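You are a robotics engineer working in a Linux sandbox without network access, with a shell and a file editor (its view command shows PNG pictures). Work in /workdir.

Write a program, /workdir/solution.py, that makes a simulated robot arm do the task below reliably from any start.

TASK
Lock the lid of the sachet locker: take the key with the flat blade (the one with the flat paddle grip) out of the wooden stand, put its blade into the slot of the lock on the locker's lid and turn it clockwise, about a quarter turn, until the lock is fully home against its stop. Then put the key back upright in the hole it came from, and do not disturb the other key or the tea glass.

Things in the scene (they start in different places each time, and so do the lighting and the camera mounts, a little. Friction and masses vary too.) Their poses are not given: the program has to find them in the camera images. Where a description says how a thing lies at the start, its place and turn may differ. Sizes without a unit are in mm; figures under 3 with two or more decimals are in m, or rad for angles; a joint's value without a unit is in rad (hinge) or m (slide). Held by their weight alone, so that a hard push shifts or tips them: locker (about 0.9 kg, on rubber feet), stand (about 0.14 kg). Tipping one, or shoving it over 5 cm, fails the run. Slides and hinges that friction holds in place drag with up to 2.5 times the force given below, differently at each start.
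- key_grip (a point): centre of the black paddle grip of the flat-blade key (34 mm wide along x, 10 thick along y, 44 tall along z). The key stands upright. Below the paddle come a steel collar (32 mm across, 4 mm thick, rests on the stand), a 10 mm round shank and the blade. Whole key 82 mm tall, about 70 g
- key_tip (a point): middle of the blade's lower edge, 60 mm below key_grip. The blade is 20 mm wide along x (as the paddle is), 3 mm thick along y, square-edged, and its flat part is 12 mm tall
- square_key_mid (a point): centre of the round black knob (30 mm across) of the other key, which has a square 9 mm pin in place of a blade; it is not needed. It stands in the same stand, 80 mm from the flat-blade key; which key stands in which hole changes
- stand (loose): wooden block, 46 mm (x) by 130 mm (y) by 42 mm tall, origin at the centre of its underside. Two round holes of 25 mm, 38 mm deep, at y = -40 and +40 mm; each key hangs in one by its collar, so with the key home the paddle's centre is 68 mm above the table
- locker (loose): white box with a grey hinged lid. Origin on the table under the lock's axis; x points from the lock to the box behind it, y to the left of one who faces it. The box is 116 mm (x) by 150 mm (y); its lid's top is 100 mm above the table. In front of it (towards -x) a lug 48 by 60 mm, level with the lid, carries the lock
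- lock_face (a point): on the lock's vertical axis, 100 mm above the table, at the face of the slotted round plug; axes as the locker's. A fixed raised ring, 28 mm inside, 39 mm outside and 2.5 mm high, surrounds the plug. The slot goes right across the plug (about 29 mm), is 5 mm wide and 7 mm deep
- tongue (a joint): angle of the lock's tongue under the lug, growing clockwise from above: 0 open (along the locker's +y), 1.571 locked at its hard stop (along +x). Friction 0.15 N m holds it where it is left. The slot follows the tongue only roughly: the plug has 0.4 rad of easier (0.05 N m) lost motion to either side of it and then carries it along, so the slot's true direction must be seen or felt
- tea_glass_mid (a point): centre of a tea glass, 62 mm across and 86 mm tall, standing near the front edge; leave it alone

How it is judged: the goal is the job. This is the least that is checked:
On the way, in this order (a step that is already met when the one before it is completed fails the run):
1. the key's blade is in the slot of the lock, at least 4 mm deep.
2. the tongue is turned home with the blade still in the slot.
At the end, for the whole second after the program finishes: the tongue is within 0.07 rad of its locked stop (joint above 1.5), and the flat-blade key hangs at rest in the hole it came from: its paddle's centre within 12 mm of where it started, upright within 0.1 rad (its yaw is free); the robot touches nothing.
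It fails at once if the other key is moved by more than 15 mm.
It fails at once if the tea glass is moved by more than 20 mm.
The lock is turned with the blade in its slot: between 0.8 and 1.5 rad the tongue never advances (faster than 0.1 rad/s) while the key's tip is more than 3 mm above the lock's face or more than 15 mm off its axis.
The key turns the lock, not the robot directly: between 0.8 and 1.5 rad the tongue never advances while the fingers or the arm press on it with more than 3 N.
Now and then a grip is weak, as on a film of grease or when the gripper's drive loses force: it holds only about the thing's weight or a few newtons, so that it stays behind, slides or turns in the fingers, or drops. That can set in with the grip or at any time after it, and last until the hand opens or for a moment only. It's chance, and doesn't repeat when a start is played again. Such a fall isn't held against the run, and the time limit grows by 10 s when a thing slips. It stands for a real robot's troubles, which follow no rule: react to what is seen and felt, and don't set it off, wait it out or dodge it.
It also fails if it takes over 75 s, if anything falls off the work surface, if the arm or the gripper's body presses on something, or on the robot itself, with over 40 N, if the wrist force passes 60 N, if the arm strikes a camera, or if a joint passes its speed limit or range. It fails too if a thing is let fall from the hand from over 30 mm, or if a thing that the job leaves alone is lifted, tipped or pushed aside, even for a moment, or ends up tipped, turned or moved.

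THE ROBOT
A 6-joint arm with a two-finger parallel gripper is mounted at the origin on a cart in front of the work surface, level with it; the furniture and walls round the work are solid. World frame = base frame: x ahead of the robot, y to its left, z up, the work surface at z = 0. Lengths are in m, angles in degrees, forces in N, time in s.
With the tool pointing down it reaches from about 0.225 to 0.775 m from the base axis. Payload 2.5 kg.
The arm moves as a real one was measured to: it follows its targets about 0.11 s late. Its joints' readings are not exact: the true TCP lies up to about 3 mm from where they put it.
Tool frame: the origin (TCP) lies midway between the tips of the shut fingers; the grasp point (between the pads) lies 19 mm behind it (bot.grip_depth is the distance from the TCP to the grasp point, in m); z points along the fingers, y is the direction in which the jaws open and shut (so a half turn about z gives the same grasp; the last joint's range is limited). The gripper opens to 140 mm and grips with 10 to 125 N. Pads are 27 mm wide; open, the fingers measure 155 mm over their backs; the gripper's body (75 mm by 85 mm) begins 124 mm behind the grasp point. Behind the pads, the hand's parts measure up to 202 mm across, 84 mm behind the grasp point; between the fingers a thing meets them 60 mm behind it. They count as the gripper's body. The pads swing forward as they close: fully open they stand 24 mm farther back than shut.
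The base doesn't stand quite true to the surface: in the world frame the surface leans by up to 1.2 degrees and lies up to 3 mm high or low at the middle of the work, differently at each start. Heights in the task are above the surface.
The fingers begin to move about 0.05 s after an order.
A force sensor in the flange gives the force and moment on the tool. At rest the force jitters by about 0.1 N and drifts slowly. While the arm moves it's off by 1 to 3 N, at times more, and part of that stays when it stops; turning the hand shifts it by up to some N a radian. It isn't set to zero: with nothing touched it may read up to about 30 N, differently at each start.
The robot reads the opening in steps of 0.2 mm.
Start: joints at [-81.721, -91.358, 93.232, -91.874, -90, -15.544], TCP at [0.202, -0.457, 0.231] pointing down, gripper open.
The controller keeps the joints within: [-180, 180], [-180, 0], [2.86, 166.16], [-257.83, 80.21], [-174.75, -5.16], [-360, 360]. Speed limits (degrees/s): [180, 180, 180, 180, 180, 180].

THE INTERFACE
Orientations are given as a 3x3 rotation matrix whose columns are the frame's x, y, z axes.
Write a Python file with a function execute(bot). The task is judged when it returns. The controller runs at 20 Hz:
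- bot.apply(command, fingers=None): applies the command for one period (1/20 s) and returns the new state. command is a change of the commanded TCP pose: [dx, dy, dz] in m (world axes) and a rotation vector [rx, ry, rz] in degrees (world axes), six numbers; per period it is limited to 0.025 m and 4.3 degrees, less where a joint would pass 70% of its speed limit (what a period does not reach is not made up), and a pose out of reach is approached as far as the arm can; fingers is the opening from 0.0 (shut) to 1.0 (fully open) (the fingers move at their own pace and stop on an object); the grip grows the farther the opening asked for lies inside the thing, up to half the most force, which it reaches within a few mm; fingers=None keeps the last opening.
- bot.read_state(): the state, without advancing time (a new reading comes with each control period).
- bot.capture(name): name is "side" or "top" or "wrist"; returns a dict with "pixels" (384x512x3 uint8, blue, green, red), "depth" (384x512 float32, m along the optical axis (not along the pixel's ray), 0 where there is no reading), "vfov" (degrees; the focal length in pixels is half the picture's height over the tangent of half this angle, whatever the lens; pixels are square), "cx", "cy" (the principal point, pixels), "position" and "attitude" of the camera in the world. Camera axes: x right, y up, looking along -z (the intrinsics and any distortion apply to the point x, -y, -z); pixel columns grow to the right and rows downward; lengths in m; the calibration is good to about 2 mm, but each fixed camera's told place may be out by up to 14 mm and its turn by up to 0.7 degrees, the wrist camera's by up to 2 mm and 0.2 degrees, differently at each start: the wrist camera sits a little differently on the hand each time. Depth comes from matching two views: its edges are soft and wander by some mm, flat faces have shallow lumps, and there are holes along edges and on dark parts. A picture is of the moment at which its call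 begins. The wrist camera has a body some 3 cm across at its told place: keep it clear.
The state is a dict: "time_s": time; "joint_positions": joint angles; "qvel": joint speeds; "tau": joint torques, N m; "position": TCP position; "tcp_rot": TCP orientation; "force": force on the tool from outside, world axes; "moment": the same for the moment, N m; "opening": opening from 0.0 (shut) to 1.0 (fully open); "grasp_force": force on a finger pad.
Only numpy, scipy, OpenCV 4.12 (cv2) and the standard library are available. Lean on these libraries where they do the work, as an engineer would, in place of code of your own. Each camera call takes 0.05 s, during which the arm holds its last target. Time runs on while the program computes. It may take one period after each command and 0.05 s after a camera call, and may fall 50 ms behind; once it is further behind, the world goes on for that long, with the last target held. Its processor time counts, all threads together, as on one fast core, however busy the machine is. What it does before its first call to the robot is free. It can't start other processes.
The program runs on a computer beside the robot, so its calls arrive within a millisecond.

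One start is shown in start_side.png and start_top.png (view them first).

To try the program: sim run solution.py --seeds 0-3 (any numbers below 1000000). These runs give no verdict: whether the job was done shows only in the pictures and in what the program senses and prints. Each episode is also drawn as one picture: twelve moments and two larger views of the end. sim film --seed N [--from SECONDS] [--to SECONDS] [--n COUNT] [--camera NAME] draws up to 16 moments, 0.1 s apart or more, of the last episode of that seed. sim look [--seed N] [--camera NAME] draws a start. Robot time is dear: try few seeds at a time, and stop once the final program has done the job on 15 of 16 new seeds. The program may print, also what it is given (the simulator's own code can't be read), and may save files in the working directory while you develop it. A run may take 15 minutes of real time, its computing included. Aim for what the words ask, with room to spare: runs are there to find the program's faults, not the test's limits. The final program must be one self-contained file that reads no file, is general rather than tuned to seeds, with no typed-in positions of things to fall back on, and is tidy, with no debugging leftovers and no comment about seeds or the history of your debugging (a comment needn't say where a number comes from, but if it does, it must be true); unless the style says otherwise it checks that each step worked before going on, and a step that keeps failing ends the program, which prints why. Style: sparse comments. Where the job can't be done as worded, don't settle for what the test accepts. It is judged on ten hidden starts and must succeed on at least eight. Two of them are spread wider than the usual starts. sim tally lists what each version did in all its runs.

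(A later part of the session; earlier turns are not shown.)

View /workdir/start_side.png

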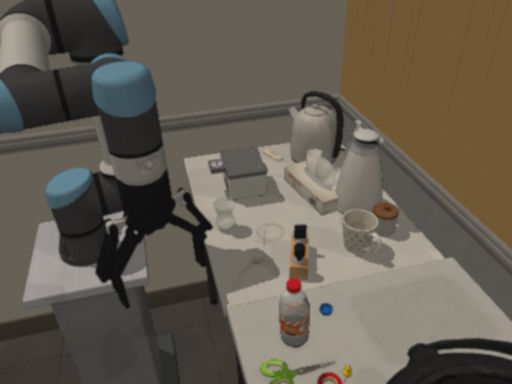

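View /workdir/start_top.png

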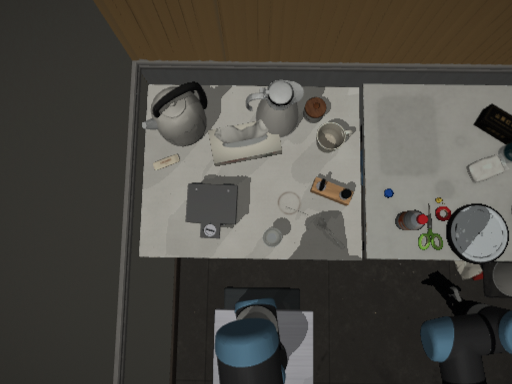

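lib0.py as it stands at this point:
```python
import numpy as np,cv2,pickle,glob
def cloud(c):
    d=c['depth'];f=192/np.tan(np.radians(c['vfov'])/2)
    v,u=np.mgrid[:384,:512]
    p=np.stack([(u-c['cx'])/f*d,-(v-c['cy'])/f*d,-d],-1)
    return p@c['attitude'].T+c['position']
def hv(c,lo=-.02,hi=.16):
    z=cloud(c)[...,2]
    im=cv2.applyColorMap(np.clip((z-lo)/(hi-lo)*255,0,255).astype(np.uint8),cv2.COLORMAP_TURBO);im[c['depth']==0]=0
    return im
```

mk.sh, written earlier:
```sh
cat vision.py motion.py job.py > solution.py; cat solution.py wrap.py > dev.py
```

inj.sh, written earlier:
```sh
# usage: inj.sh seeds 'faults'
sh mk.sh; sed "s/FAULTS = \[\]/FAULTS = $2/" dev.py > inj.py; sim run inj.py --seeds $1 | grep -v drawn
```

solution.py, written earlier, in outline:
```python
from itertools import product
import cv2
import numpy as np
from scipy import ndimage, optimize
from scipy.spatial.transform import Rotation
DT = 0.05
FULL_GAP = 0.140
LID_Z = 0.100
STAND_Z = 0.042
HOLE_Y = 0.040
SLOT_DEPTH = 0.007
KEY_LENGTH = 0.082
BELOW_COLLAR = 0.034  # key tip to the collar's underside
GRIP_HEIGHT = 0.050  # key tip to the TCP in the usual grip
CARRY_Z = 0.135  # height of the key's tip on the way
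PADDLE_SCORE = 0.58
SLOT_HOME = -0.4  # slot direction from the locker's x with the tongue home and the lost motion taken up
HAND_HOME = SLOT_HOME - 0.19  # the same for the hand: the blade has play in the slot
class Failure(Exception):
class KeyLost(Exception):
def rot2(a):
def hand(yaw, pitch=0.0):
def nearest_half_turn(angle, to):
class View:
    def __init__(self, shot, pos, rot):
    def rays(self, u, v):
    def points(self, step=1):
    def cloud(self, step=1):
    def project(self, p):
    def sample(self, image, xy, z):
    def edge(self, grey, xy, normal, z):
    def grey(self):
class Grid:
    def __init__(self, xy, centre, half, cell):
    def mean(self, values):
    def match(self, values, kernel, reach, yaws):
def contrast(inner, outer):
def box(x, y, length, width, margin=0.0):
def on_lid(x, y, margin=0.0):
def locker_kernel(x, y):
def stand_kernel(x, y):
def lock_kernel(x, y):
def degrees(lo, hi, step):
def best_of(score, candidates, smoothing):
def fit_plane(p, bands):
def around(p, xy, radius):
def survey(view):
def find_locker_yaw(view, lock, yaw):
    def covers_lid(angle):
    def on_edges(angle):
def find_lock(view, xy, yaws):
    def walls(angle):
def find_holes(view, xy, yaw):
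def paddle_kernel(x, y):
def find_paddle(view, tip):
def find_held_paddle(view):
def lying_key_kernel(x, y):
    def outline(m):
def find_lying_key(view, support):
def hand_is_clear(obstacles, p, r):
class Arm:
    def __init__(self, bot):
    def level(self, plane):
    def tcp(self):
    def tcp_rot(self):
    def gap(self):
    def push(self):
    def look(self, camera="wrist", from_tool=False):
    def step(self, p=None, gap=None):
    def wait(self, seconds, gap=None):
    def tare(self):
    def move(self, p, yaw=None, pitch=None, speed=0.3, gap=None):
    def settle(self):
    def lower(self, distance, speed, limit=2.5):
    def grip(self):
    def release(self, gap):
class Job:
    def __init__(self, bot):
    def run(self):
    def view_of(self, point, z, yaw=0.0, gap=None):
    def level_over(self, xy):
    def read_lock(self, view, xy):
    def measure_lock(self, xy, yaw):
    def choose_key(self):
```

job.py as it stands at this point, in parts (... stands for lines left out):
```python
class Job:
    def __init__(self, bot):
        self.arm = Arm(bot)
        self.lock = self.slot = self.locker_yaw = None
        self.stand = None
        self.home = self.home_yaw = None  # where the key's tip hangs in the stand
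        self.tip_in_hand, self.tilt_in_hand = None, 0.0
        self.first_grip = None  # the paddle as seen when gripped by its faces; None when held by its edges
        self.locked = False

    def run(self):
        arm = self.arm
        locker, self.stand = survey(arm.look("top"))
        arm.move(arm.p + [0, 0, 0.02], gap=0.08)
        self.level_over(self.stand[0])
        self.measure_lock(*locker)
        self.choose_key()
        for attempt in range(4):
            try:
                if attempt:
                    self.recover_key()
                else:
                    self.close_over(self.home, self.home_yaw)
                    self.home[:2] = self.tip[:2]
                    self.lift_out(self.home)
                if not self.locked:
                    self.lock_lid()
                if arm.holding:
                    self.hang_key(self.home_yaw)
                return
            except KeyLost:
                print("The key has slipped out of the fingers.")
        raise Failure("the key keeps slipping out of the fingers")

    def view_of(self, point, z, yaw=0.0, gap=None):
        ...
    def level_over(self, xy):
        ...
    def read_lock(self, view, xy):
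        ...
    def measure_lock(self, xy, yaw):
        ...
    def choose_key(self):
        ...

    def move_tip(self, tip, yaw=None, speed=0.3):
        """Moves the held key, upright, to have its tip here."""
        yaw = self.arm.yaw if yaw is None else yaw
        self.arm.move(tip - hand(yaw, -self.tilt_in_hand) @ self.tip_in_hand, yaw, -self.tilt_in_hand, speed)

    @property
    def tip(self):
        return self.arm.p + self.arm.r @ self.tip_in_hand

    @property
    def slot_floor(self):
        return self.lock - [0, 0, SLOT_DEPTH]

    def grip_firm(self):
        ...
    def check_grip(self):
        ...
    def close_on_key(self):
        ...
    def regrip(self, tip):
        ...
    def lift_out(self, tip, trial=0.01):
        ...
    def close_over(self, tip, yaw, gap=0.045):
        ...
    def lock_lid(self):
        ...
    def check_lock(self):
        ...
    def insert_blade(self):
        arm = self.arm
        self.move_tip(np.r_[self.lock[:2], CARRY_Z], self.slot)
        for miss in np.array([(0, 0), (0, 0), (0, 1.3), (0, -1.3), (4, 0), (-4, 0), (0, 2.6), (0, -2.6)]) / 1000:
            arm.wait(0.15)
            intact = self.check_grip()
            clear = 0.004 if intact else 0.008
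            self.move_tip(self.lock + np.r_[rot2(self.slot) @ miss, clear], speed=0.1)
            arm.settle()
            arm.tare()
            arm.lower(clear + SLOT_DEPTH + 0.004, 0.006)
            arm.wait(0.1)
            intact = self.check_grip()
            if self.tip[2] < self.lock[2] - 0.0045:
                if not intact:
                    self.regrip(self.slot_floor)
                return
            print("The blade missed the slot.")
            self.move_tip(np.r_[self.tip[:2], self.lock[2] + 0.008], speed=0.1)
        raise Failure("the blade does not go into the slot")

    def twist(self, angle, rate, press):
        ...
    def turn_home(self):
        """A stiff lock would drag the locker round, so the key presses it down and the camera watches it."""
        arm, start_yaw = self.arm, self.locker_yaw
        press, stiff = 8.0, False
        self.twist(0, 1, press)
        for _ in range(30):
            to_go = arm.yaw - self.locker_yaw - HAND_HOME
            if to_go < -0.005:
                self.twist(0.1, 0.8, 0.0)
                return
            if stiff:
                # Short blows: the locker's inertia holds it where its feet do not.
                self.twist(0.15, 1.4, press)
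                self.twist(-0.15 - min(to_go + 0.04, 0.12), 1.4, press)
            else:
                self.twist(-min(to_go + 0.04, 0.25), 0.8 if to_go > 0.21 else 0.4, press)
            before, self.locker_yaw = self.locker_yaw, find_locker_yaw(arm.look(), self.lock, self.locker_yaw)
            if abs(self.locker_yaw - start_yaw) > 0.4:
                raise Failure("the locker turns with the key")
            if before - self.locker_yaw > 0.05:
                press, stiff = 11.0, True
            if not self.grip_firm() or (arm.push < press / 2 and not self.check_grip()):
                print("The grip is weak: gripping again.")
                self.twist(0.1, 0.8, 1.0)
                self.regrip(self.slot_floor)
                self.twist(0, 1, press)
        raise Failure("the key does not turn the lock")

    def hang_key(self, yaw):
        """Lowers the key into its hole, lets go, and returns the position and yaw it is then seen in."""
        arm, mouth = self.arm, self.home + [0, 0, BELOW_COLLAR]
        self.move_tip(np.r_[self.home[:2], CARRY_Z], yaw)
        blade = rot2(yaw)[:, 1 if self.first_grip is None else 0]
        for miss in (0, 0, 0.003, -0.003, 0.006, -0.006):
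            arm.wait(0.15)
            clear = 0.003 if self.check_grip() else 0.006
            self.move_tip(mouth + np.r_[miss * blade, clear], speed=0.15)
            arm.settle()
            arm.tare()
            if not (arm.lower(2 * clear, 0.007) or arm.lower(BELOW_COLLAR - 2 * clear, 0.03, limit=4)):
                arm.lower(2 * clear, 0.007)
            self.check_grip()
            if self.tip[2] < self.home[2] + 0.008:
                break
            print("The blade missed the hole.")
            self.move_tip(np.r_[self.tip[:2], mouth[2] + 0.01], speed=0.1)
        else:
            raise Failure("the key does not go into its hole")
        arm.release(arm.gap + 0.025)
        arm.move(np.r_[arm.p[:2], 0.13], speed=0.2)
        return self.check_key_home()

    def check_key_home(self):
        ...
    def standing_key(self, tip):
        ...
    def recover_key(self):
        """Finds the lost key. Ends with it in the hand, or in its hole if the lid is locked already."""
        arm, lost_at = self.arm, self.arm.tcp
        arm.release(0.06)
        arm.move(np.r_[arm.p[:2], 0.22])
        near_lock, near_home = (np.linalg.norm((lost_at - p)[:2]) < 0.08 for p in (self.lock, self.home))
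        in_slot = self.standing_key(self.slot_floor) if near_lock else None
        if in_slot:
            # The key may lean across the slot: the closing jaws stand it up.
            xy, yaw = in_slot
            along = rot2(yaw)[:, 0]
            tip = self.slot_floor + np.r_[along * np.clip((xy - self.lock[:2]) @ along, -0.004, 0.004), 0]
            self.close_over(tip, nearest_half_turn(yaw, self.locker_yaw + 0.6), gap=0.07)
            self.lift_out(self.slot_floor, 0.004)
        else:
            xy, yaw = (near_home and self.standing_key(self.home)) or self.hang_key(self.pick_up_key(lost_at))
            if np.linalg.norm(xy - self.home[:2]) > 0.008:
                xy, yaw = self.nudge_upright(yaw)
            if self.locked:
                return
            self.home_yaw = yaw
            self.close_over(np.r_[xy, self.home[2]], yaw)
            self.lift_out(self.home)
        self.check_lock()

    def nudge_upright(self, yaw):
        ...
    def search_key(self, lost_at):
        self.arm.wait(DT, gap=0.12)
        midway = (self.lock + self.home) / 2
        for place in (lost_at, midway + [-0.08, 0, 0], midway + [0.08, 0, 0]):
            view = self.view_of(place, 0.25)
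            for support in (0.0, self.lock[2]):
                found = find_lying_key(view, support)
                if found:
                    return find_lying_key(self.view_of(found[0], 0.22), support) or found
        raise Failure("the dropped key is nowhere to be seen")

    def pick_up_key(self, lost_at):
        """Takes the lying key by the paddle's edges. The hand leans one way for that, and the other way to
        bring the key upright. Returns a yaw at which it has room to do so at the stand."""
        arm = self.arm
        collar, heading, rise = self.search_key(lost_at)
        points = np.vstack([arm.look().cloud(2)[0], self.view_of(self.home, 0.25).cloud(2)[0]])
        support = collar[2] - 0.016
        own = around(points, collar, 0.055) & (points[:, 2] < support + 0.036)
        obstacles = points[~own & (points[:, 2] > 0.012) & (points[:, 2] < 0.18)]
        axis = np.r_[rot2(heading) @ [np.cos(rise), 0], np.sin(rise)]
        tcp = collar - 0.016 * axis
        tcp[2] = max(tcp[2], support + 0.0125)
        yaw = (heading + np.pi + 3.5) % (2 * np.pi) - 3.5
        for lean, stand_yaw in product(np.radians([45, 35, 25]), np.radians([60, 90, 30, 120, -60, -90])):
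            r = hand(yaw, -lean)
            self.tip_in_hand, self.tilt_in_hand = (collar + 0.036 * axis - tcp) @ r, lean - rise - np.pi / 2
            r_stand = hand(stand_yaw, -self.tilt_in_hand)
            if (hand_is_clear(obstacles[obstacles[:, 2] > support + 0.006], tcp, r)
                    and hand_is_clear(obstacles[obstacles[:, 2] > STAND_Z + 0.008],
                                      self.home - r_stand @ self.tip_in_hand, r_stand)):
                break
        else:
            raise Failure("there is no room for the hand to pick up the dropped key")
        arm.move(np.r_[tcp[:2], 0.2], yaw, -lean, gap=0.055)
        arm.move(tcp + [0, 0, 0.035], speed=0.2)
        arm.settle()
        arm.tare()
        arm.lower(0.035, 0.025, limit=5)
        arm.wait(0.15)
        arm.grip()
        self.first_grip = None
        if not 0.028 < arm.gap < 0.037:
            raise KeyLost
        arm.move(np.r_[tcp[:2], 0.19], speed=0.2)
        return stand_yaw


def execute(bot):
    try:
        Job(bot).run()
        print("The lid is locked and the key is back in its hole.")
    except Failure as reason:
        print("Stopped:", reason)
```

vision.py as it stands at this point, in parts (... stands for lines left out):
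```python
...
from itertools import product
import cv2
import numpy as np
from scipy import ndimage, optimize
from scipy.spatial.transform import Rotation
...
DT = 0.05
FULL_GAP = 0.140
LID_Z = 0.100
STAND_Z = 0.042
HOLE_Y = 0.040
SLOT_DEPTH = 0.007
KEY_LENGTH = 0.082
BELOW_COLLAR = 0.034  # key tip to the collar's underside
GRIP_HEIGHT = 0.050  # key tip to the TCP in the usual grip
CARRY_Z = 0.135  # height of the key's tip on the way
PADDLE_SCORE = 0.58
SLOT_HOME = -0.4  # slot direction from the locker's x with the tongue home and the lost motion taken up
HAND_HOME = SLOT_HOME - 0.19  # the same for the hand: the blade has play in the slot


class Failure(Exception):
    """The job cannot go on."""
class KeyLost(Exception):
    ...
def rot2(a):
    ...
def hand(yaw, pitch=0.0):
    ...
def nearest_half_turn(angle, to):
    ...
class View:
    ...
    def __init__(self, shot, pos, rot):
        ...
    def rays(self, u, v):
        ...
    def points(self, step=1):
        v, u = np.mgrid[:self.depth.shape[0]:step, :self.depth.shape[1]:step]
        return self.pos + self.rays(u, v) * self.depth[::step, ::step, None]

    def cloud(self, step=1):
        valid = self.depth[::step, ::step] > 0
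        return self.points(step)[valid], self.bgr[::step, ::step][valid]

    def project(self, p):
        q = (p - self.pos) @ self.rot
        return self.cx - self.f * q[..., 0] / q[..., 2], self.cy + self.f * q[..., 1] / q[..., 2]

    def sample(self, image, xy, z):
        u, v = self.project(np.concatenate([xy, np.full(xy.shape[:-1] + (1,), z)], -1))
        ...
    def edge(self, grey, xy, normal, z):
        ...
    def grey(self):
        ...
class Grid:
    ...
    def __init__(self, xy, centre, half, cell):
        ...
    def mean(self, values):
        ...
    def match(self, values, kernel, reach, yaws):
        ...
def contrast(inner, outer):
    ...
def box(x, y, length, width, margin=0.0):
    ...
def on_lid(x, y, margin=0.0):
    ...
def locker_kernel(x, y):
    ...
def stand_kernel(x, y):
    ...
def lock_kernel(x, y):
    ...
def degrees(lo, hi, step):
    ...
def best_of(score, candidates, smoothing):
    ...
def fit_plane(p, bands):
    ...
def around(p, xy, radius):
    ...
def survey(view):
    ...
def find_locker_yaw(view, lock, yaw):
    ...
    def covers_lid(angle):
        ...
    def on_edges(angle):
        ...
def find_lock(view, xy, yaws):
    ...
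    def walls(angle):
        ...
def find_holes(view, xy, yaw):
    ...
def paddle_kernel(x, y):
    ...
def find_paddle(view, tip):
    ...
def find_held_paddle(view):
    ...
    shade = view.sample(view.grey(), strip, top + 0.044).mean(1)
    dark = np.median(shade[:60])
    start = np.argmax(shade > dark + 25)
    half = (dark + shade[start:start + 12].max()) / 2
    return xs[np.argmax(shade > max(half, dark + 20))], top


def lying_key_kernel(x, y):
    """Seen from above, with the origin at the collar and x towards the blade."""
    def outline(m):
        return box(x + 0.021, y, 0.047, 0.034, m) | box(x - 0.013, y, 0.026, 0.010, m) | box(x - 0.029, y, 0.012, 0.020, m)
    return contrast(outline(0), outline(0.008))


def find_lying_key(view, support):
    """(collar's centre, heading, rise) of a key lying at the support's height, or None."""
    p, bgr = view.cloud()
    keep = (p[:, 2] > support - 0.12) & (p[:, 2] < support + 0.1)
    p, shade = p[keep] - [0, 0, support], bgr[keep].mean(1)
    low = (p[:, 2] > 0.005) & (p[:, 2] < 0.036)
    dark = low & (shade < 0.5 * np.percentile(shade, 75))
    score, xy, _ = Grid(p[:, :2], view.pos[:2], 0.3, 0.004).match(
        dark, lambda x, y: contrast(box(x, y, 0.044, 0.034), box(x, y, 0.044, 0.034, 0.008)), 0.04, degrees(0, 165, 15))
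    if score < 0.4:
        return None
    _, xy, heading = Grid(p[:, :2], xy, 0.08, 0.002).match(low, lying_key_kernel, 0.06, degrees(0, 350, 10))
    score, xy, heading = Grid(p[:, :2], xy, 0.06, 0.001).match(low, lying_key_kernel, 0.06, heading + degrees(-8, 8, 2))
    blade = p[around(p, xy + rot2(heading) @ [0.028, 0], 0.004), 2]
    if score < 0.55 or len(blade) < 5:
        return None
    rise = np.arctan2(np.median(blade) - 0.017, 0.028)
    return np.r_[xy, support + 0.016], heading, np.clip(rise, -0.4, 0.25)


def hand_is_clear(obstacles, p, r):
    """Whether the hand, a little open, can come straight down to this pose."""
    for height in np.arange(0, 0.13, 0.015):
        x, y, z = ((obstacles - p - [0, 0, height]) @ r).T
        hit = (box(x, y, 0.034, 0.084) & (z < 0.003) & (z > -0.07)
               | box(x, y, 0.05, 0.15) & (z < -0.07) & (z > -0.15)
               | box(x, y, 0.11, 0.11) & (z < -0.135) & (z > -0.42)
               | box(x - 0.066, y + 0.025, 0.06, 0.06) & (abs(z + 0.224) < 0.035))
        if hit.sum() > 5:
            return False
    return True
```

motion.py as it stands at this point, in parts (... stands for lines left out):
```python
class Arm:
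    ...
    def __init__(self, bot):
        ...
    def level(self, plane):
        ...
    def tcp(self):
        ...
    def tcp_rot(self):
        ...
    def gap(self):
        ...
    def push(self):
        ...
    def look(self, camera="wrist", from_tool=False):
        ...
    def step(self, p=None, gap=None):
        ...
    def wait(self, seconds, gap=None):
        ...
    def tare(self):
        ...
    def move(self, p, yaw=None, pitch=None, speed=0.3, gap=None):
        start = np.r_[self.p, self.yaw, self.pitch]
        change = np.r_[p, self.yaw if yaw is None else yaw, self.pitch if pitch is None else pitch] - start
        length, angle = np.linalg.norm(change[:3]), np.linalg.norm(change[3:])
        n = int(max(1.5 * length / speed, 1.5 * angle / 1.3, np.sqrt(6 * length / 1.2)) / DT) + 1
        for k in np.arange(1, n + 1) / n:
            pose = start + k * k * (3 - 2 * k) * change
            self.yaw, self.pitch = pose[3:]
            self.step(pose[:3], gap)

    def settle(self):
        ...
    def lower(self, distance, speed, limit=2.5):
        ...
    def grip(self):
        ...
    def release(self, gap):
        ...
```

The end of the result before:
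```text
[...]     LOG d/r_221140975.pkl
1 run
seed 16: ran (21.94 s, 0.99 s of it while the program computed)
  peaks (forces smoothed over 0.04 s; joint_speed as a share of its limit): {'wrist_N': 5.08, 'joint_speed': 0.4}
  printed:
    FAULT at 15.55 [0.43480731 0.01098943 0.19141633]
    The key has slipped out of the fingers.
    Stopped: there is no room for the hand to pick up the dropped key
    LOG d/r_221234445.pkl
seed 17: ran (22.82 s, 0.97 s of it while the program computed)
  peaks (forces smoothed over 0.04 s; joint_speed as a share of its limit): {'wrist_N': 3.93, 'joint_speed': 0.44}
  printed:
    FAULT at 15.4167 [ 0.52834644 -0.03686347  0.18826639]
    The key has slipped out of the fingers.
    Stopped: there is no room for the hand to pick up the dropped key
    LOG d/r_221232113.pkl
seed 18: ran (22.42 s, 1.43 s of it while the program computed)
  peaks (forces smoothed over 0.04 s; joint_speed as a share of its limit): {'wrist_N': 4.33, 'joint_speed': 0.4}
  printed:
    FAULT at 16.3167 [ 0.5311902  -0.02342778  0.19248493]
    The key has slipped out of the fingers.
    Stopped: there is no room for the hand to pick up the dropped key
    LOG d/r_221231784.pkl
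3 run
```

```bash
cd /workdir; python3 -c "
from lib0 import *
rows=[]
for f in ('d/r_221234445.pkl','d/r_221232113.pkl','d/r_221231784.pkl'):
    log,sh=pickle.load(open(f,'rb'))
    rows.append(np.hstack([sh[-2][2]['pixels'],hv(sh[-2][2],-.01,.13),sh[-1][2]['pixels']]))
cv2.imwrite('m.png',np.vstack(rows))"
```

View /workdir/m.png

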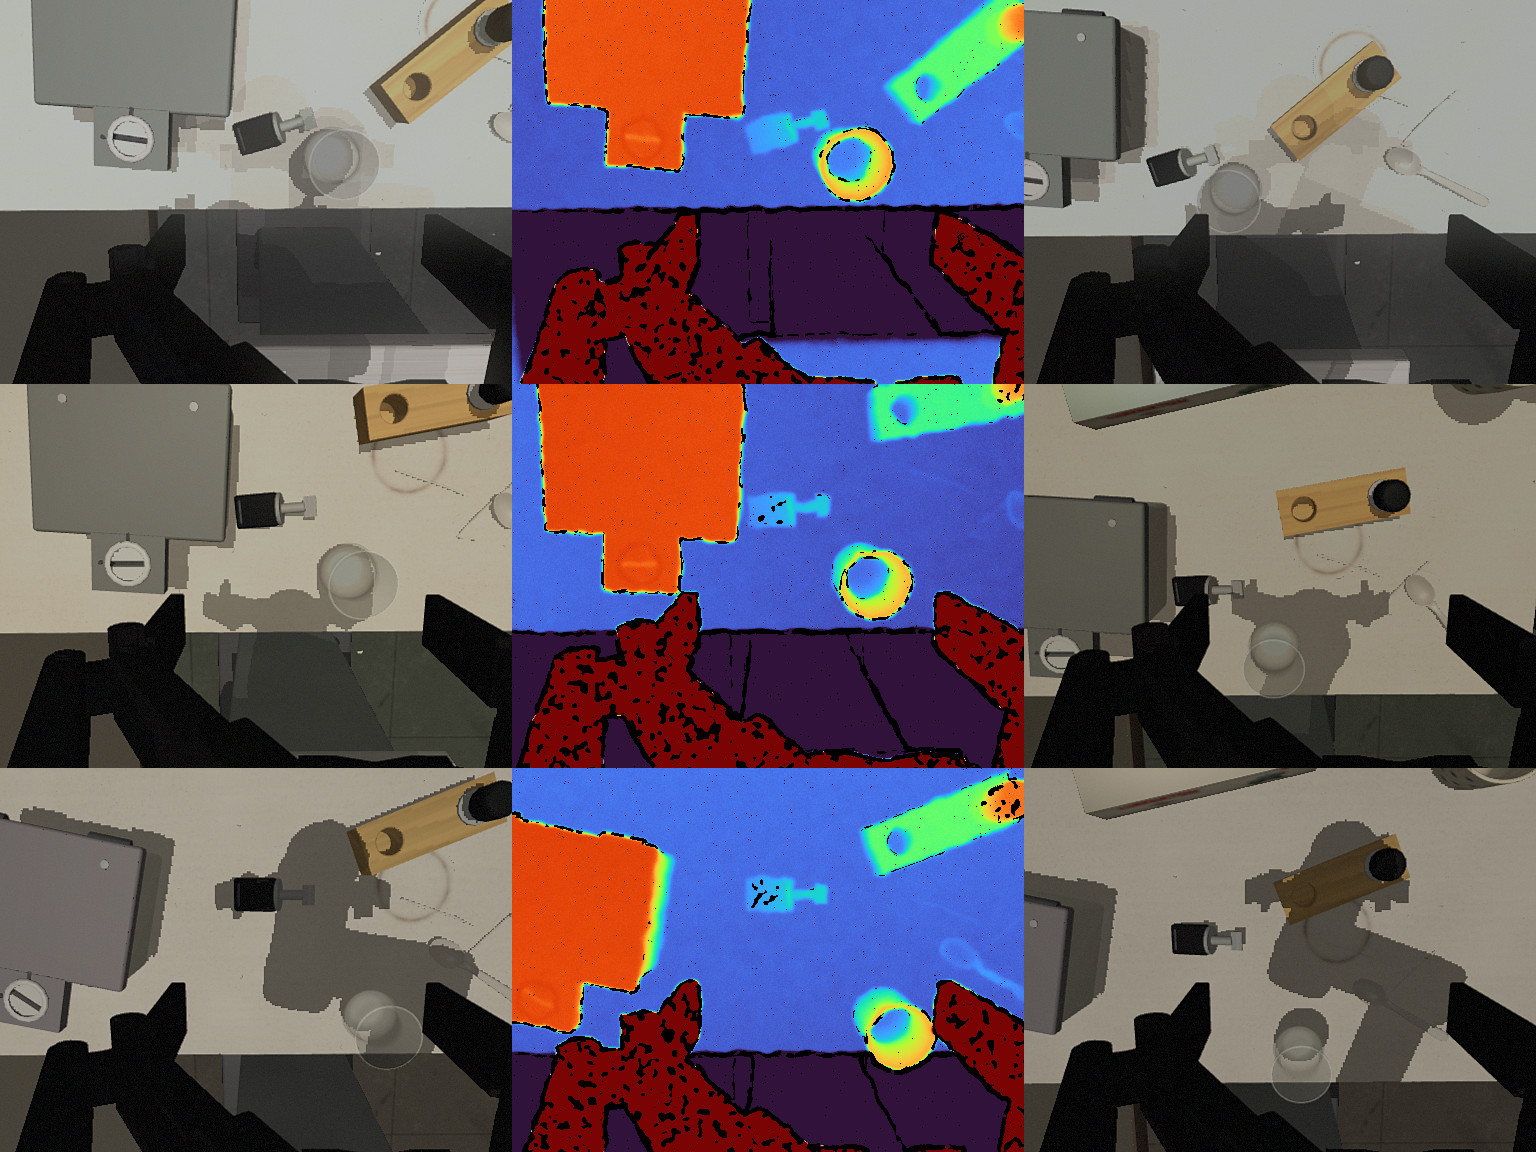

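```bash
cd /workdir; python3 - <<'E'
s=open('job.py').read()
a=s.index("    def pick_up_key");b=s.index("def execute")
s=s[:a]+'''    def grip_edges(self, key, lean):
        arm = self.arm
        tcp, yaw = key.hand_pose(lean)
        arm.move(np.r_[tcp[:2], max(0.15, tcp[2] + 0.08)], yaw, -lean, gap=0.055)
        arm.move(tcp + [0, 0, 0.025], speed=0.2)
        arm.settle()
        arm.tare()
        arm.lower(0.025, 0.025, limit=5)
        arm.wait(0.15)
        arm.grip()
        if not 0.028 < arm.gap < 0.037:
            raise KeyLost
        self.first_grip = None
        self.tip_in_hand, self.tilt_in_hand = key.in_hand(lean)
        arm.move(np.r_[tcp[:2], max(0.15, tcp[2] + 0.05)], speed=0.2)

    def lay_down(self, key):
        arm = self.arm
        tcp, yaw = key.hand_pose(0.0)
        arm.move(np.r_[tcp[:2], arm.p[2]], yaw)
        arm.move(tcp + [0, 0, 0.004], speed=0.2)
        arm.settle()
        arm.tare()
        arm.lower(0.005, 0.008)
        arm.release(0.055)
        arm.move(np.r_[tcp[:2], 0.12])

    def pick_up_key(self, lost_at):
        """Takes the lying key by the paddle's edges. The hand leans one way for that, and the other way to
        bring the key upright. Returns a yaw at which it has room to do so at the stand."""
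        key = self.search_key(lost_at)
        points = np.vstack([self.arm.look().cloud(3)[0], self.view_of(self.home, 0.25).cloud(3)[0]])
        points[around(points, key.collar, 0.055) & (abs(points[:, 2] - key.collar[2]) < 0.02), 2] = key.support
        points = points[points[:, 2] < 0.18]
        tip, tilt = key.in_hand(LEAN)
        yaws = [yaw for yaw in np.radians([60, 90, 30, 120, -60, -90])
                if has_room(points, self.home - hand(yaw, -tilt) @ tip, hand(yaw, -tilt), STAND_Z)]
        if not yaws:
            raise Failure("there is no room at the stand to put the dropped key back")
        if not key.can_be_gripped(points, LEAN):
            spot = free_spot(points, key)
            if spot is None or not key.can_be_gripped(points, 0.0):
                raise Failure("there is no room for the hand to pick up the dropped key")
            self.grip_edges(key, 0.0)
            self.lay_down(spot)
            key = spot
        self.grip_edges(key, LEAN)
        return yaws[0]


'''+s[b:]
s=s.replace("find_lying_key(self.view_of(found[0], 0.22), support)","find_lying_key(self.view_of(found.collar, 0.22), support)")
open('job.py','w').write(s)
s=open('vision.py').read()
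a=s.index("def hand_is_clear")
s=s[:a]+'''def free_spot(points, key):
    """The nearest way to lay the key on the bare table that leaves the leaning hand room."""
    axis = np.arange(-0.2, 0.21, 0.02)
    for offset in sorted(product(axis, axis), key=np.linalg.norm):
        xy = key.collar[:2] + offset
        ground = points[around(points, xy, 0.055), 2]
        if len(ground) > 600 and np.sum(abs(ground) > 0.004) < 10:
            for heading in np.radians([90, 120, 60, 150, 30, -90]):
                spot = LyingKey(xy, 0.0, heading, key.rise)
                if spot.can_be_gripped(points, LEAN) and spot.can_be_gripped(points, 0.0):
                    return spot
    return None
'''
s=s.replace('''def lying_key_kernel''','''def has_room(points, p, r, floor):
    """Whether the hand, a little open, reaches this pose and can come straight down to it."""
    if not 0.28 < np.linalg.norm((p - 0.33 * r[:, 2])[:2]) < 0.75:
        return False
    obstacles = points[points[:, 2] > floor + 0.008]
    for height in np.arange(0, 0.13, 0.015):
        x, y, z = ((obstacles - p - [0, 0, height]) @ r).T
        hit = (box(x, y, 0.034, 0.084) & (z < 0.003) & (z > -0.07)
               | box(x, y, 0.05, 0.15) & (z < -0.07) & (z > -0.15)
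               | box(x, y, 0.11, 0.11) & (z < -0.135) & (z > -0.42)
               | box(x - 0.066, y + 0.025, 0.06, 0.06) & (abs(z + 0.224) < 0.035))
        if hit.sum() > 3:
            return False
    return True


class LyingKey:
    """The key on its side, resting on its collar's rim; heading and rise are those of its blade end."""

    def __init__(self, xy, support, heading, rise):
        self.collar, self.support, self.rise = np.r_[xy, support + 0.016], support, rise
        self.heading, self.axis = heading, np.r_[rot2(heading) @ [np.cos(rise), 0], np.sin(rise)]

    def hand_pose(self, lean):
        """TCP and yaw for a grip on the paddle's edges, the hand leaning back from the blade."""
        xy = self.collar[:2] - (0.022 - 0.008 * np.sin(lean)) * self.axis[:2]
        return np.r_[xy, self.support + 0.003 + 0.0135 * np.sin(lean)], (self.heading + np.pi + 3.2) % (2 * np.pi) - 3.2

    def in_hand(self, lean):
        tcp, yaw = self.hand_pose(lean)
        return (self.collar + 0.036 * self.axis - tcp) @ hand(yaw, -lean), lean - self.rise - np.pi / 2

    def can_be_gripped(self, points, lean):
        tcp, yaw = self.hand_pose(lean)
        return has_room(points, tcp, hand(yaw, -lean), self.support)


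def lying_key_kernel''')
s=s.replace("(collar's centre, heading, rise) of a key lying at the support's height, or None.","The key, if it lies in view on a surface of this height.")
s=s.replace("return np.r_[xy, support + 0.016], heading, np.clip(rise, -0.4, 0.25)","return LyingKey(xy, support, heading, np.clip(rise, -0.4, 0.25))")
s=s.replace("PADDLE_SCORE =","LEAN = np.radians(45)  # of the hand, to pick up a dropped key\nPADDLE_SCORE =")
open('vision.py','w').write(s)
E
sh inj.sh 16-18 '[(2.2,13,4)]'
```

```text
seed 16: ran (21.8 s, 0.8 s of it while the program computed)
  peaks (forces smoothed over 0.04 s; joint_speed as a share of its limit): {'wrist_N': 5.01, 'joint_speed': 0.4}
  printed:
    FAULT at 15.3167 [0.43682069 0.00211036 0.1915297 ]
    The key has slipped out of the fingers.
    Stopped: there is no room for the hand to pick up the dropped key
    LOG d/r_221381268.pkl
seed 17: ran (21.9 s, 1.2 s of it while the program computed)
  peaks (forces smoothed over 0.04 s; joint_speed as a share of its limit): {'wrist_N': 4.16, 'joint_speed': 0.4}
  printed:
    FAULT at 15.675 [ 0.52715035 -0.0346942   0.18827198]
    The key has slipped out of the fingers.
    Stopped: there is no room for the hand to pick up the dropped key
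    LOG d/r_221373217.pkl
seed 18: stopped at 75.00 s: out of time (75.0 s, 1.55 s of it while the program computed)
  peaks (forces smoothed over 0.04 s; joint_speed as a share of its limit): {'wrist_N': 8.15, 'joint_speed': 0.45}
  printed:
    FAULT at 16.4833 [ 0.52923935 -0.01580122  0.19247193]
    The key has slipped out of the fingers.
    The blade missed the hole.
    The blade missed the hole.
    The slot stands 1.534 rad short of home.
    The slot stands -0.001 rad short of home.
    LOG d/r_221515979.pkl
3 run
```

```bash
cd /workdir; sim film --seed 18 --from 20 --to 56 --n 16 --camera side; cat > t9.py <<'E'
import pickle,time
from solution import *
np.set_printoptions(precision=3,suppress=True)
ims=[]
for f in ('d/r_221381268.pkl','d/r_221373217.pkl'):
    log,sh=pickle.load(open(f,'rb'));vs=[]
    for i in(-2,-1):
        c=sh[i][2];v=View(c,c['position'],c['attitude'])
        if i==-2:p,_=v.cloud(3);pl=fit_plane(p[abs(p[:,2])<.03],(.006,.003,.002))
        n=np.r_[-pl[:2],1];A=Rotation.from_rotvec(np.cross([0,0,1],n)).as_matrix()
        vs.append(View(c,(c['position']-[0,0,pl[2]])@A,A.T@c['attitude']))
    ims.append(np.hstack([v.bgr for v in vs]))
    key=find_lying_key(vs[0],0.)
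    points=np.vstack([v.cloud(3)[0] for v in vs])
    points[around(points, key.collar, 0.055) & (abs(points[:, 2] - key.collar[2]) < 0.02), 2] = key.support
    points=points[points[:,2]<.18]
    s=free_spot(points,key);print(key.collar,key.heading,key.can_be_gripped(points,0.),s and (s.collar,s.heading))
cv2.imwrite('m.png',np.vstack(ims))
log,sh=pickle.load(open('d/r_221515979.pkl','rb'))
for c,g,s in log[400:1130:10]:print('%.1f'%s['time_s'],s['position'],'%.1f'%(s['opening']*140),s['force'][2].round(1),s['joint_positions'].round())
E
python3 t9.py
```

View /workdir/m.png

```text
picture: /workdir/pics/part_0_18.png
[0.407 0.111 0.016] 5.480333851262195 False (array([0.467, 0.071, 0.016]), np.float64(2.6179938779914944))
[0.449 0.05  0.016] 4.642575810304916 False (array([ 0.449, -0.09 ,  0.016]), np.float64(1.5707963267948966))
21.9 [ 0.493 -0.013  0.234] 54.9 0.5 [-18. -93.  95. -92. -90. -43.]
22.4 [0.494 0.026 0.202] 54.9 1.4 [-13. -93.  99. -97. -90. -73.]
22.9 [0.494 0.063 0.173] 54.9 0.7 [  -9.  -91.  102. -102.  -90. -102.]
23.4 [0.494 0.081 0.158] 54.9 1.3 [  -6.  -91.  104. -104.  -90. -116.]
23.9 [0.496 0.082 0.102] 54.9 -0.3 [  -6.  -88.  110. -112.  -90. -116.]
24.4 [0.496 0.082 0.036] 54.9 0.8 [  -6.  -84.  116. -123.  -90. -116.]
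24.9 [0.496 0.082 0.034] 54.9 0.9 [  -6.  -84.  116. -123.  -90. -116.]
25.4 [0.497 0.082 0.022] 54.9 0.2 [  -6.  -83.  117. -125.  -90. -116.]
25.9 [0.497 0.082 0.01 ] 54.9 0.6 [  -6.  -82.  118. -127.  -90. -116.]
26.4 [0.497 0.082 0.011] 30.0 0.1 [  -6.  -82.  118. -127.  -90. -116.]
26.9 [0.496 0.082 0.069] 30.0 -0.5 [  -6.  -86.  113. -118.  -90. -116.]
27.4 [0.495 0.082 0.149] 30.0 0.7 [  -6.  -90.  105. -105.  -90. -116.]
27.9 [0.495 0.081 0.157] 30.0 -0.9 [  -6.  -91.  104. -104.  -90. -112.]
28.4 [0.495 0.077 0.157] 30.0 -0.5 [  -7.  -91.  104. -104.  -90.  -94.]
28.9 [0.496 0.071 0.157] 30.0 0.2 [  -8.  -91.  104. -104.  -90.  -66.]
29.4 [0.498 0.064 0.157] 30.0 -1.2 [  -8.  -91.  104. -104.  -90.  -32.]
29.9 [0.499 0.056 0.157] 30.0 0.1 [  -9.  -90.  104. -104.  -90.    4.]
30.4 [0.5   0.049 0.157] 30.0 -0.5 [ -10.  -90.  103. -104.  -90.   37.]
30.9 [0.501 0.044 0.157] 30.0 -0.9 [ -11.  -90.  103. -104.  -90.   63.]
31.4 [0.502 0.041 0.157] 30.0 -0.1 [ -11.  -90.  103. -104.  -90.   77.]
31.9 [0.502 0.04  0.131] 30.0 1.2 [ -11.  -89.  106. -108.  -90.   79.]
32.5 [0.504 0.04  0.042] 30.0 -0.8 [ -11.  -84.  115. -122.  -90.   79.]
33.0 [0.504 0.041 0.014] 30.0 0.2 [ -11.  -82.  117. -126.  -90.   79.]
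33.5 [0.504 0.041 0.012] 30.0 0.2 [ -11.  -81.  117. -127.  -90.   79.]
34.0 [0.504 0.041 0.011] 54.9 1.2 [ -11.  -81.  117. -127.  -90.   79.]
34.5 [0.503 0.04  0.057] 54.9 1.1 [ -11.  -85.  113. -119.  -90.   79.]
35.0 [0.502 0.041 0.127] 54.9 0.2 [ -12.  -89.  107. -108.  -89.   78.]
35.5 [0.501 0.044 0.145] 54.9 1.5 [-28. -87. 104. -94. -66.  59.]
36.0 [0.502 0.045 0.152] 54.9 5.1 [-36. -81. 102. -81. -55.  44.]
36.5 [0.503 0.046 0.07 ] 54.9 2.4 [-36. -76. 109. -93. -55.  44.]
37.0 [0.503 0.046 0.045] 54.9 4.4 [-36. -74. 110. -97. -55.  44.]
37.5 [0.504 0.046 0.037] 54.9 3.7 [-36. -73. 111. -98. -55.  44.]
38.0 [0.504 0.046 0.025] 54.9 4.0 [ -36.  -72.  111. -100.  -55.   44.]
38.5 [0.504 0.046 0.02 ] 28.9 7.7 [ -36.  -71.  112. -100.  -55.   44.]
39.0 [0.503 0.046 0.04 ] 28.9 1.6 [-36. -73. 111. -97. -55.  44.]
39.5 [0.502 0.046 0.129] 28.9 3.9 [-36. -80. 104. -84. -55.  44.]
40.0 [0.503 0.043 0.158] 28.9 2.7 [-35. -82. 101. -82. -56.  46.]
40.5 [0.51  0.024 0.166] 28.9 0.4 [-25. -88. 100. -95. -72.  63.]
41.0 [ 0.522 -0.005  0.178] 28.9 -0.4 [  -5.  -87.   99. -104. -106.   85.]
41.5 [ 0.534 -0.031  0.19 ] 28.9 -1.3 [   9.  -77.   98. -102. -136.  103.]
42.0 [ 0.538 -0.041  0.195] 28.9 -0.6 [  12.  -73.   97.  -96. -147.  113.]
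42.5 [ 0.539 -0.041  0.159] 28.9 -0.2 [  12.  -70.  100. -101. -147.  113.]
43.0 [ 0.54  -0.041  0.108] 28.9 -0.7 [  12.  -66.  103. -108. -147.  113.]
43.5 [ 0.54  -0.041  0.107] 28.9 0.3 [  12.  -66.  103. -108. -147.  113.]
44.0 [ 0.54  -0.041  0.103] 28.9 -1.1 [  12.  -66.  103. -109. -147.  113.]
44.5 [ 0.54  -0.041  0.1  ] 28.9 -0.1 [  12.  -66.  104. -109. -147.  113.]
45.0 [ 0.54  -0.041  0.096] 28.9 -0.1 [  12.  -65.  104. -110. -147.  113.]
45.5 [ 0.54  -0.041  0.103] 28.9 -0.4 [  12.  -66.  103. -109. -147.  113.]
46.0 [ 0.54  -0.041  0.107] 28.9 -0.8 [  12.  -66.  103. -108. -147.  113.]
46.5 [ 0.54  -0.041  0.106] 28.9 -1.0 [  12.  -66.  103. -108. -147.  113.]
47.0 [ 0.54  -0.041  0.103] 28.9 -0.3 [  12.  -66.  103. -109. -147.  113.]
47.5 [ 0.54  -0.041  0.099] 28.9 -0.7 [  12.  -66.  104. -109. -147.  113.]
48.0 [ 0.54  -0.041  0.096] 28.9 -0.7 [  12.  -65.  104. -110. -147.  113.]
48.5 [ 0.54  -0.041  0.106] 28.9 0.1 [  12.  -66.  103. -108. -147.  113.]
49.0 [ 0.543 -0.041  0.107] 28.9 -0.4 [  12.  -66.  103. -108. -147.  113.]
49.5 [ 0.543 -0.041  0.106] 28.9 -1.2 [  12.  -66.  103. -108. -147.  113.]
50.0 [ 0.543 -0.041  0.103] 28.9 -0.4 [  12.  -66.  103. -109. -147.  113.]
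50.5 [ 0.543 -0.041  0.099] 28.9 -0.3 [  12.  -65.  103. -109. -147.  113.]
51.0 [ 0.543 -0.041  0.096] 28.9 0.6 [  12.  -65.  103. -110. -147.  113.]
51.5 [ 0.543 -0.041  0.085] 28.9 -0.2 [  12.  -64.  104. -111. -147.  113.]
52.0 [ 0.543 -0.041  0.073] 28.9 -0.5 [  12.  -63.  104. -113. -147.  113.]
52.5 [ 0.543 -0.041  0.069] 28.9 -0.3 [  12.  -62.  104. -113. -147.  113.]
53.0 [ 0.543 -0.041  0.065] 28.9 -0.8 [  12.  -62.  105. -114. -147.  113.]
53.5 [ 0.544 -0.041  0.062] 28.9 2.8 [  12.  -62.  105. -114. -147.  113.]
54.0 [ 0.543 -0.041  0.064] 53.9 -0.2 [  12.  -62.  105. -114. -147.  113.]
54.5 [ 0.543 -0.041  0.131] 53.9 1.4 [  12.  -68.  101. -105. -147.  113.]
55.0 [ 0.536 -0.036  0.137] 53.9 -0.3 [  10.  -76.  109. -121. -140.   94.]
55.5 [ 0.52  -0.024  0.138] 53.9 -0.5 [  -4.  -92.  117. -129. -110.   54.]
56.0 [ 0.507 -0.014  0.139] 53.9 0.7 [ -16.  -91.  107. -110.  -91.   26.]
56.6 [ 0.505 -0.012  0.139] 46.0 1.1 [ -17.  -89.  105. -107.  -90.   23.]
57.1 [ 0.527 -0.034  0.126] 45.0 1.3 [ -19.  -86.  103. -108.  -90.   -3.]
57.6 [ 0.541 -0.047  0.117] 45.0 0.5 [ -20.  -83.  102. -110.  -90.  -20.]
58.1 [ 0.541 -0.047  0.105] 45.0 0.6 [ -20.  -83.  103. -111.  -90.  -20.]
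```

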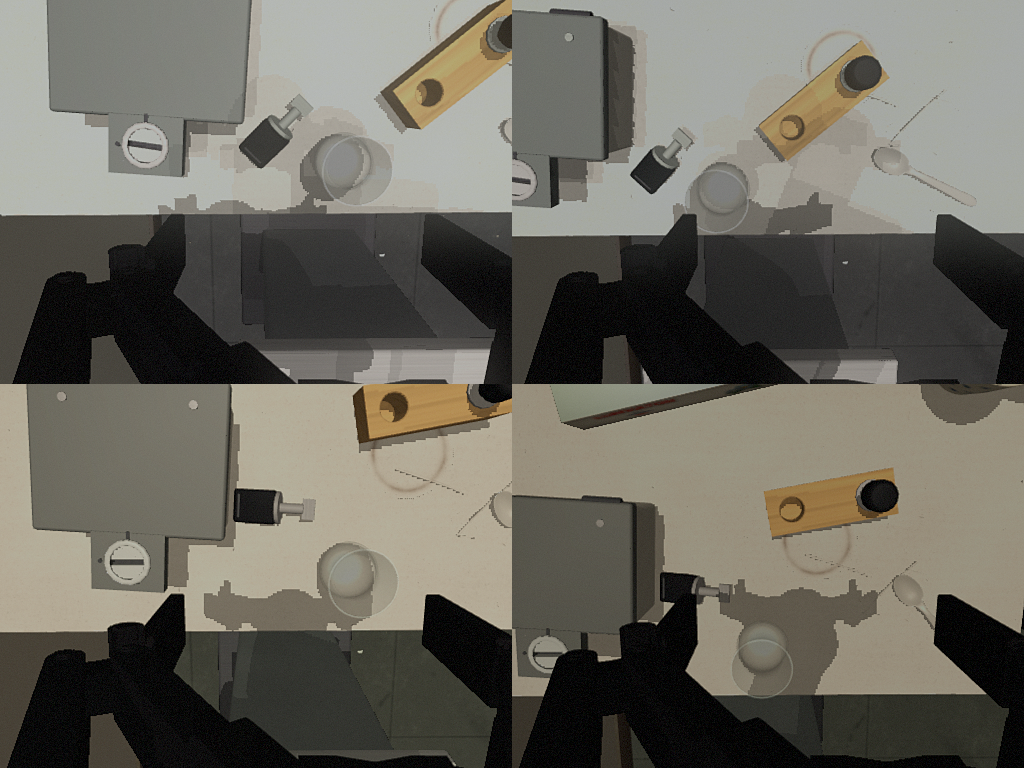

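```bash
cd /workdir; python3 - <<'E'
s=open('motion.py').read()
a=s.index("        length, angle");b=s.index("            self.yaw, self.pitch = pose")
s=s[:a]+'''        seconds = max(np.linalg.norm(change[:3]) / speed, np.linalg.norm(change[3:]) / 1.25)
        shares = np.convolve(np.ones(int(seconds / DT) + 1), np.ones(6))
        for done in np.cumsum(shares) / shares.sum():
            pose = start + done * change
'''+s[b:]
open('motion.py','w').write(s)
s=open('vision.py').read()
s=s.replace("box(x, y, 0.05, 0.15)","box(x, y, 0.044, 0.15)")
s=s.replace('''        return np.r_[xy, self.support + 0.003 + 0.0135 * np.sin(lean)], (self.heading + np.pi + 3.2) % (2 * np.pi) - 3.2''','''        z = self.support + 0.003 + 0.0135 * abs(np.sin(lean))
        return np.r_[xy, z], self.heading % (2 * np.pi) - np.pi''')
s=s.replace("def free_spot(points, key):","def free_spot(points, key, lean):").replace("spot.can_be_gripped(points, 0.0)","spot.can_be_gripped(points, lean)")
s=s.replace("The nearest way to lay the key on the bare table that leaves the leaning hand room.","The nearest way to lay the key, held at this lean, on the bare table with room to pick it up.")
open('vision.py','w').write(s)
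s=open('job.py').read()
s=s.replace('''            spot = free_spot(points, key)
            if spot is None or not key.can_be_gripped(points, 0.0):
                raise Failure("there is no room for the hand to pick up the dropped key")
            self.grip_edges(key, 0.0)
            self.lay_down(spot)
''','''            leans = [lean for lean in np.radians([0, -15, 15, -30]) if key.can_be_gripped(points, lean)]
            spot = leans and free_spot(points, key, leans[0])
            if not spot:
                raise Failure("there is no room for the hand to pick up the dropped key")
            self.grip_edges(key, leans[0])
            self.lay_down(spot, leans[0])
''').replace('''    def lay_down(self, key):
        arm = self.arm
        tcp, yaw = key.hand_pose(0.0)''','''    def lay_down(self, key, lean):
        arm = self.arm
        tcp, yaw = key.hand_pose(lean)''')
s=s.replace("        self.locked = False\n\n","        self.turned = self.locked = False\n\n")
s=s.replace('''            self.lift_out(self.home)
        self.check_lock()''','''            self.lift_out(self.home)
        if self.turned:
            self.check_lock()''')
s=s.replace('''        press, stiff = 8.0, False
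''','''        press, stiff, self.turned = 8.0, False, True
''')
s=s.replace("(0, 0, 0.003, -0.003, 0.006, -0.006)","(0, 0.003, -0.003, 0, 0.006, -0.006)")
s=s.replace("[(0, 0), (0, 0), (0, 1.3), (0, -1.3), (4, 0), (-4, 0), (0, 2.6), (0, -2.6)]","[(0, 0), (0, 1.3), (0, -1.3), (0, 0), (4, 0), (-4, 0), (0, 2.6), (0, -2.6)]")
s=s.replace('''            arm.lower(clear + SLOT_DEPTH + 0.004, 0.006)
''','''            self.lower_tip(self.slot_floor[2] - 0.004, 0.006, surfaces=(self.lock[2], self.slot_floor[2]))
''')
s=s.replace('''            if not (arm.lower(2 * clear, 0.007) or arm.lower(BELOW_COLLAR - 2 * clear, 0.03, limit=4)):
                arm.lower(2 * clear, 0.007)
''','''            if not (self.lower_tip(mouth[2] - clear, 0.007, surfaces=(mouth[2],))
                    or self.lower_tip(self.home[2] + clear, 0.03, limit=4)):
                self.lower_tip(self.home[2] - clear, 0.007, surfaces=(self.home[2],))
''')
s=s.replace('''    @property
    def tip(self)''','''    def lower_tip(self, z, speed, limit=2.5, surfaces=()):
        """Lowers the tip to z or to a touch. A touch away from the known surfaces has to be felt twice."""
        touched = self.arm.lower(self.tip[2] - z, speed, limit)
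        if touched and all(abs(self.tip[2] - surface) > 0.0015 for surface in surfaces):
            self.arm.step(self.arm.p + [0, 0, 0.001])
            self.arm.wait(0.15)
            self.arm.tare()
            touched = self.arm.lower(self.tip[2] - z, min(speed, 0.012), limit)
        return touched

    @property
    def tip(self)''')
open('job.py','w').write(s)
E
sh inj.sh 17 '[(2.2,13,4)]'; sh inj.sh 19 '[(0.3,10.6,999),(4.0,10.3,1)]'; sh inj.sh 20 '[(8,10.6,999)]'; sh inj.sh 21 '[(10.3,11,30)]'
```

```text
seed 17: ran (20.92 s, 1.12 s of it while the program computed)
  peaks (forces smoothed over 0.04 s; joint_speed as a share of its limit): {'wrist_N': 4.17, 'joint_speed': 0.45}
  printed:
    FAULT at 13.8 [ 0.53027302 -0.04192009  0.18811128]
    The key has slipped out of the fingers.
    Stopped: there is no room for the hand to pick up the dropped key
    LOG d/r_221642009.pkl
1 run
seed 19: ran (36.96 s, 0.66 s of it while the program computed)
  peaks (forces smoothed over 0.04 s; joint_speed as a share of its limit): {'wrist_N': 9.59, 'joint_speed': 0.52}
  printed:
    FAULT at 11.8833 [0.42250414 0.02683826 0.05890406]
    The key has moved in the fingers: 10 mm, 0.00 rad.
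    The grip is weak: gripping again.
    FAULT at 15.5833 [0.42017606 0.02567423 0.16779947]
    The key has moved in the fingers: 2 mm, 0.00 rad.
    The key has moved in the fingers: 2 mm, 0.00 rad.
    The slot stands -0.001 rad short of home.
    The lid is locked and the key is back in its hole.
    LOG d/r_221772617.pkl
1 run
seed 20: ran (38.69 s, 0.89 s of it while the program computed)
  peaks (forces smoothed over 0.04 s; joint_speed as a share of its limit): {'wrist_N': 8.84, 'joint_speed': 0.39}
  printed:
    FAULT at 20.6833 [0.34877045 0.25381645 0.14179637]
    The grip is weak: gripping again.
    The slot stands -0.001 rad short of home.
    The lid is locked and the key is back in its hole.
    LOG d/r_221896033.pkl
1 run
seed 21: ran (36.28 s, 1.33 s of it while the program computed)
  peaks (forces smoothed over 0.04 s; joint_speed as a share of its limit): {'wrist_N': 9.22, 'joint_speed': 0.38}
  printed:
    FAULT at 22.8667 [0.43414045 0.14219768 0.149483  ]
    The grip is weak: gripping again.
    The slot stands -0.010 rad short of home.
    The lid is locked and the key is back in its hole.
    LOG d/r_222023959.pkl
1 run
```

```bash
cd /workdir; sed -i "s#for f in ('d/r_221381268.pkl','d/r_221373217.pkl')#for f in ('d/r_221642009.pkl','d/r_221373217.pkl','d/r_221381268.pkl')#; s/s=free_spot(points,key);print(/s=free_spot(points,key,0.);print([key.can_be_gripped(points,l) for l in np.radians([0,-15,15,-30])],/; /^log,sh=/,\$d" t9.py; python3 t9.py
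```

View /workdir/m.png

```text
[False, False, False, False] [0.452 0.048 0.016] 4.852015320544236 False (array([0.472, 0.028, 0.016]), np.float64(2.6179938779914944))
[False, False, False, False] [0.449 0.05  0.016] 4.642575810304916 False (array([0.469, 0.03 , 0.016]), np.float64(2.6179938779914944))
[False, False, False, False] [0.407 0.111 0.016] 5.480333851262195 False (array([0.467, 0.071, 0.016]), np.float64(2.6179938779914944))
```

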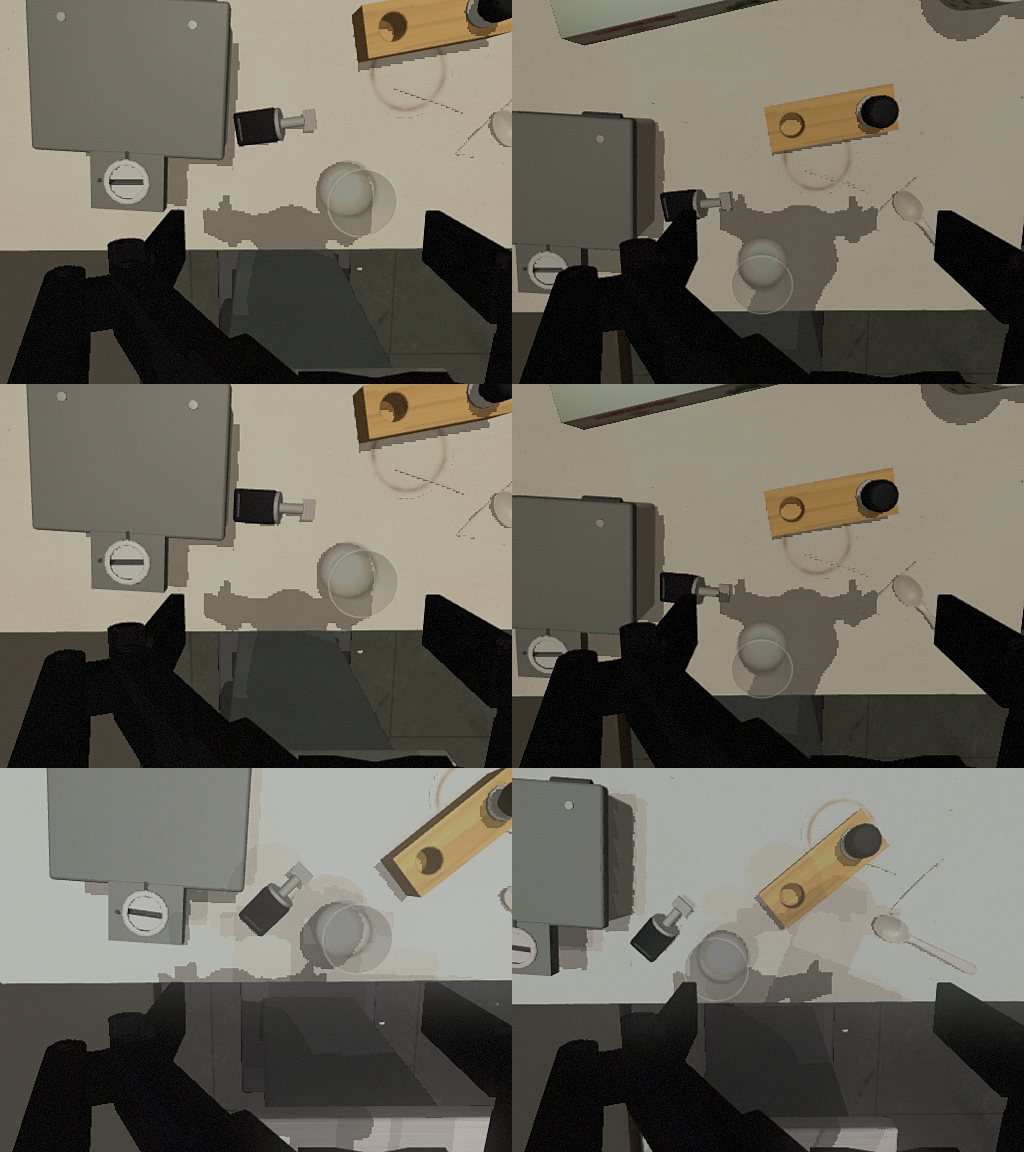

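```bash
cd /workdir; python3 - <<'E'
s=open('vision.py').read()
s=s.replace('''    def project(self''','''    def scene(self):
        """The points that belong neither to the fingers nor to the depth smear round them."""
        fingers = cv2.dilate(((self.depth > 0) & (self.depth < 0.25)).astype(np.uint8), np.ones((21, 21), np.uint8))
        return self.points(3)[((self.depth > 0) & (fingers == 0))[::3, ::3]]

    def project(self''')
open('vision.py','w').write(s)
s=open('job.py').read()
s=s.replace("self.arm.look().cloud(3)[0], self.view_of(self.home, 0.25).cloud(3)[0]","self.arm.look().scene(), self.view_of(self.home, 0.25).scene()")
s=s.replace("        points = points[points[:, 2] < 0.18]\n","")
open('job.py','w').write(s)
E
sh mk.sh; sed -i 's/v.cloud(3)\[0\] for/v.scene() for/; /points=points\[points/d' t9.py; python3 t9.py
```

```text
[False, True, False, False] [0.452 0.048 0.016] 4.852015320544236 False (array([0.472, 0.028, 0.016]), np.float64(2.6179938779914944))
[True, True, False, True] [0.449 0.05  0.016] 4.642575810304916 True (array([0.469, 0.03 , 0.016]), np.float64(2.6179938779914944))
[False, False, False, False] [0.407 0.111 0.016] 5.480333851262195 False (array([0.467, 0.071, 0.016]), np.float64(2.6179938779914944))
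```

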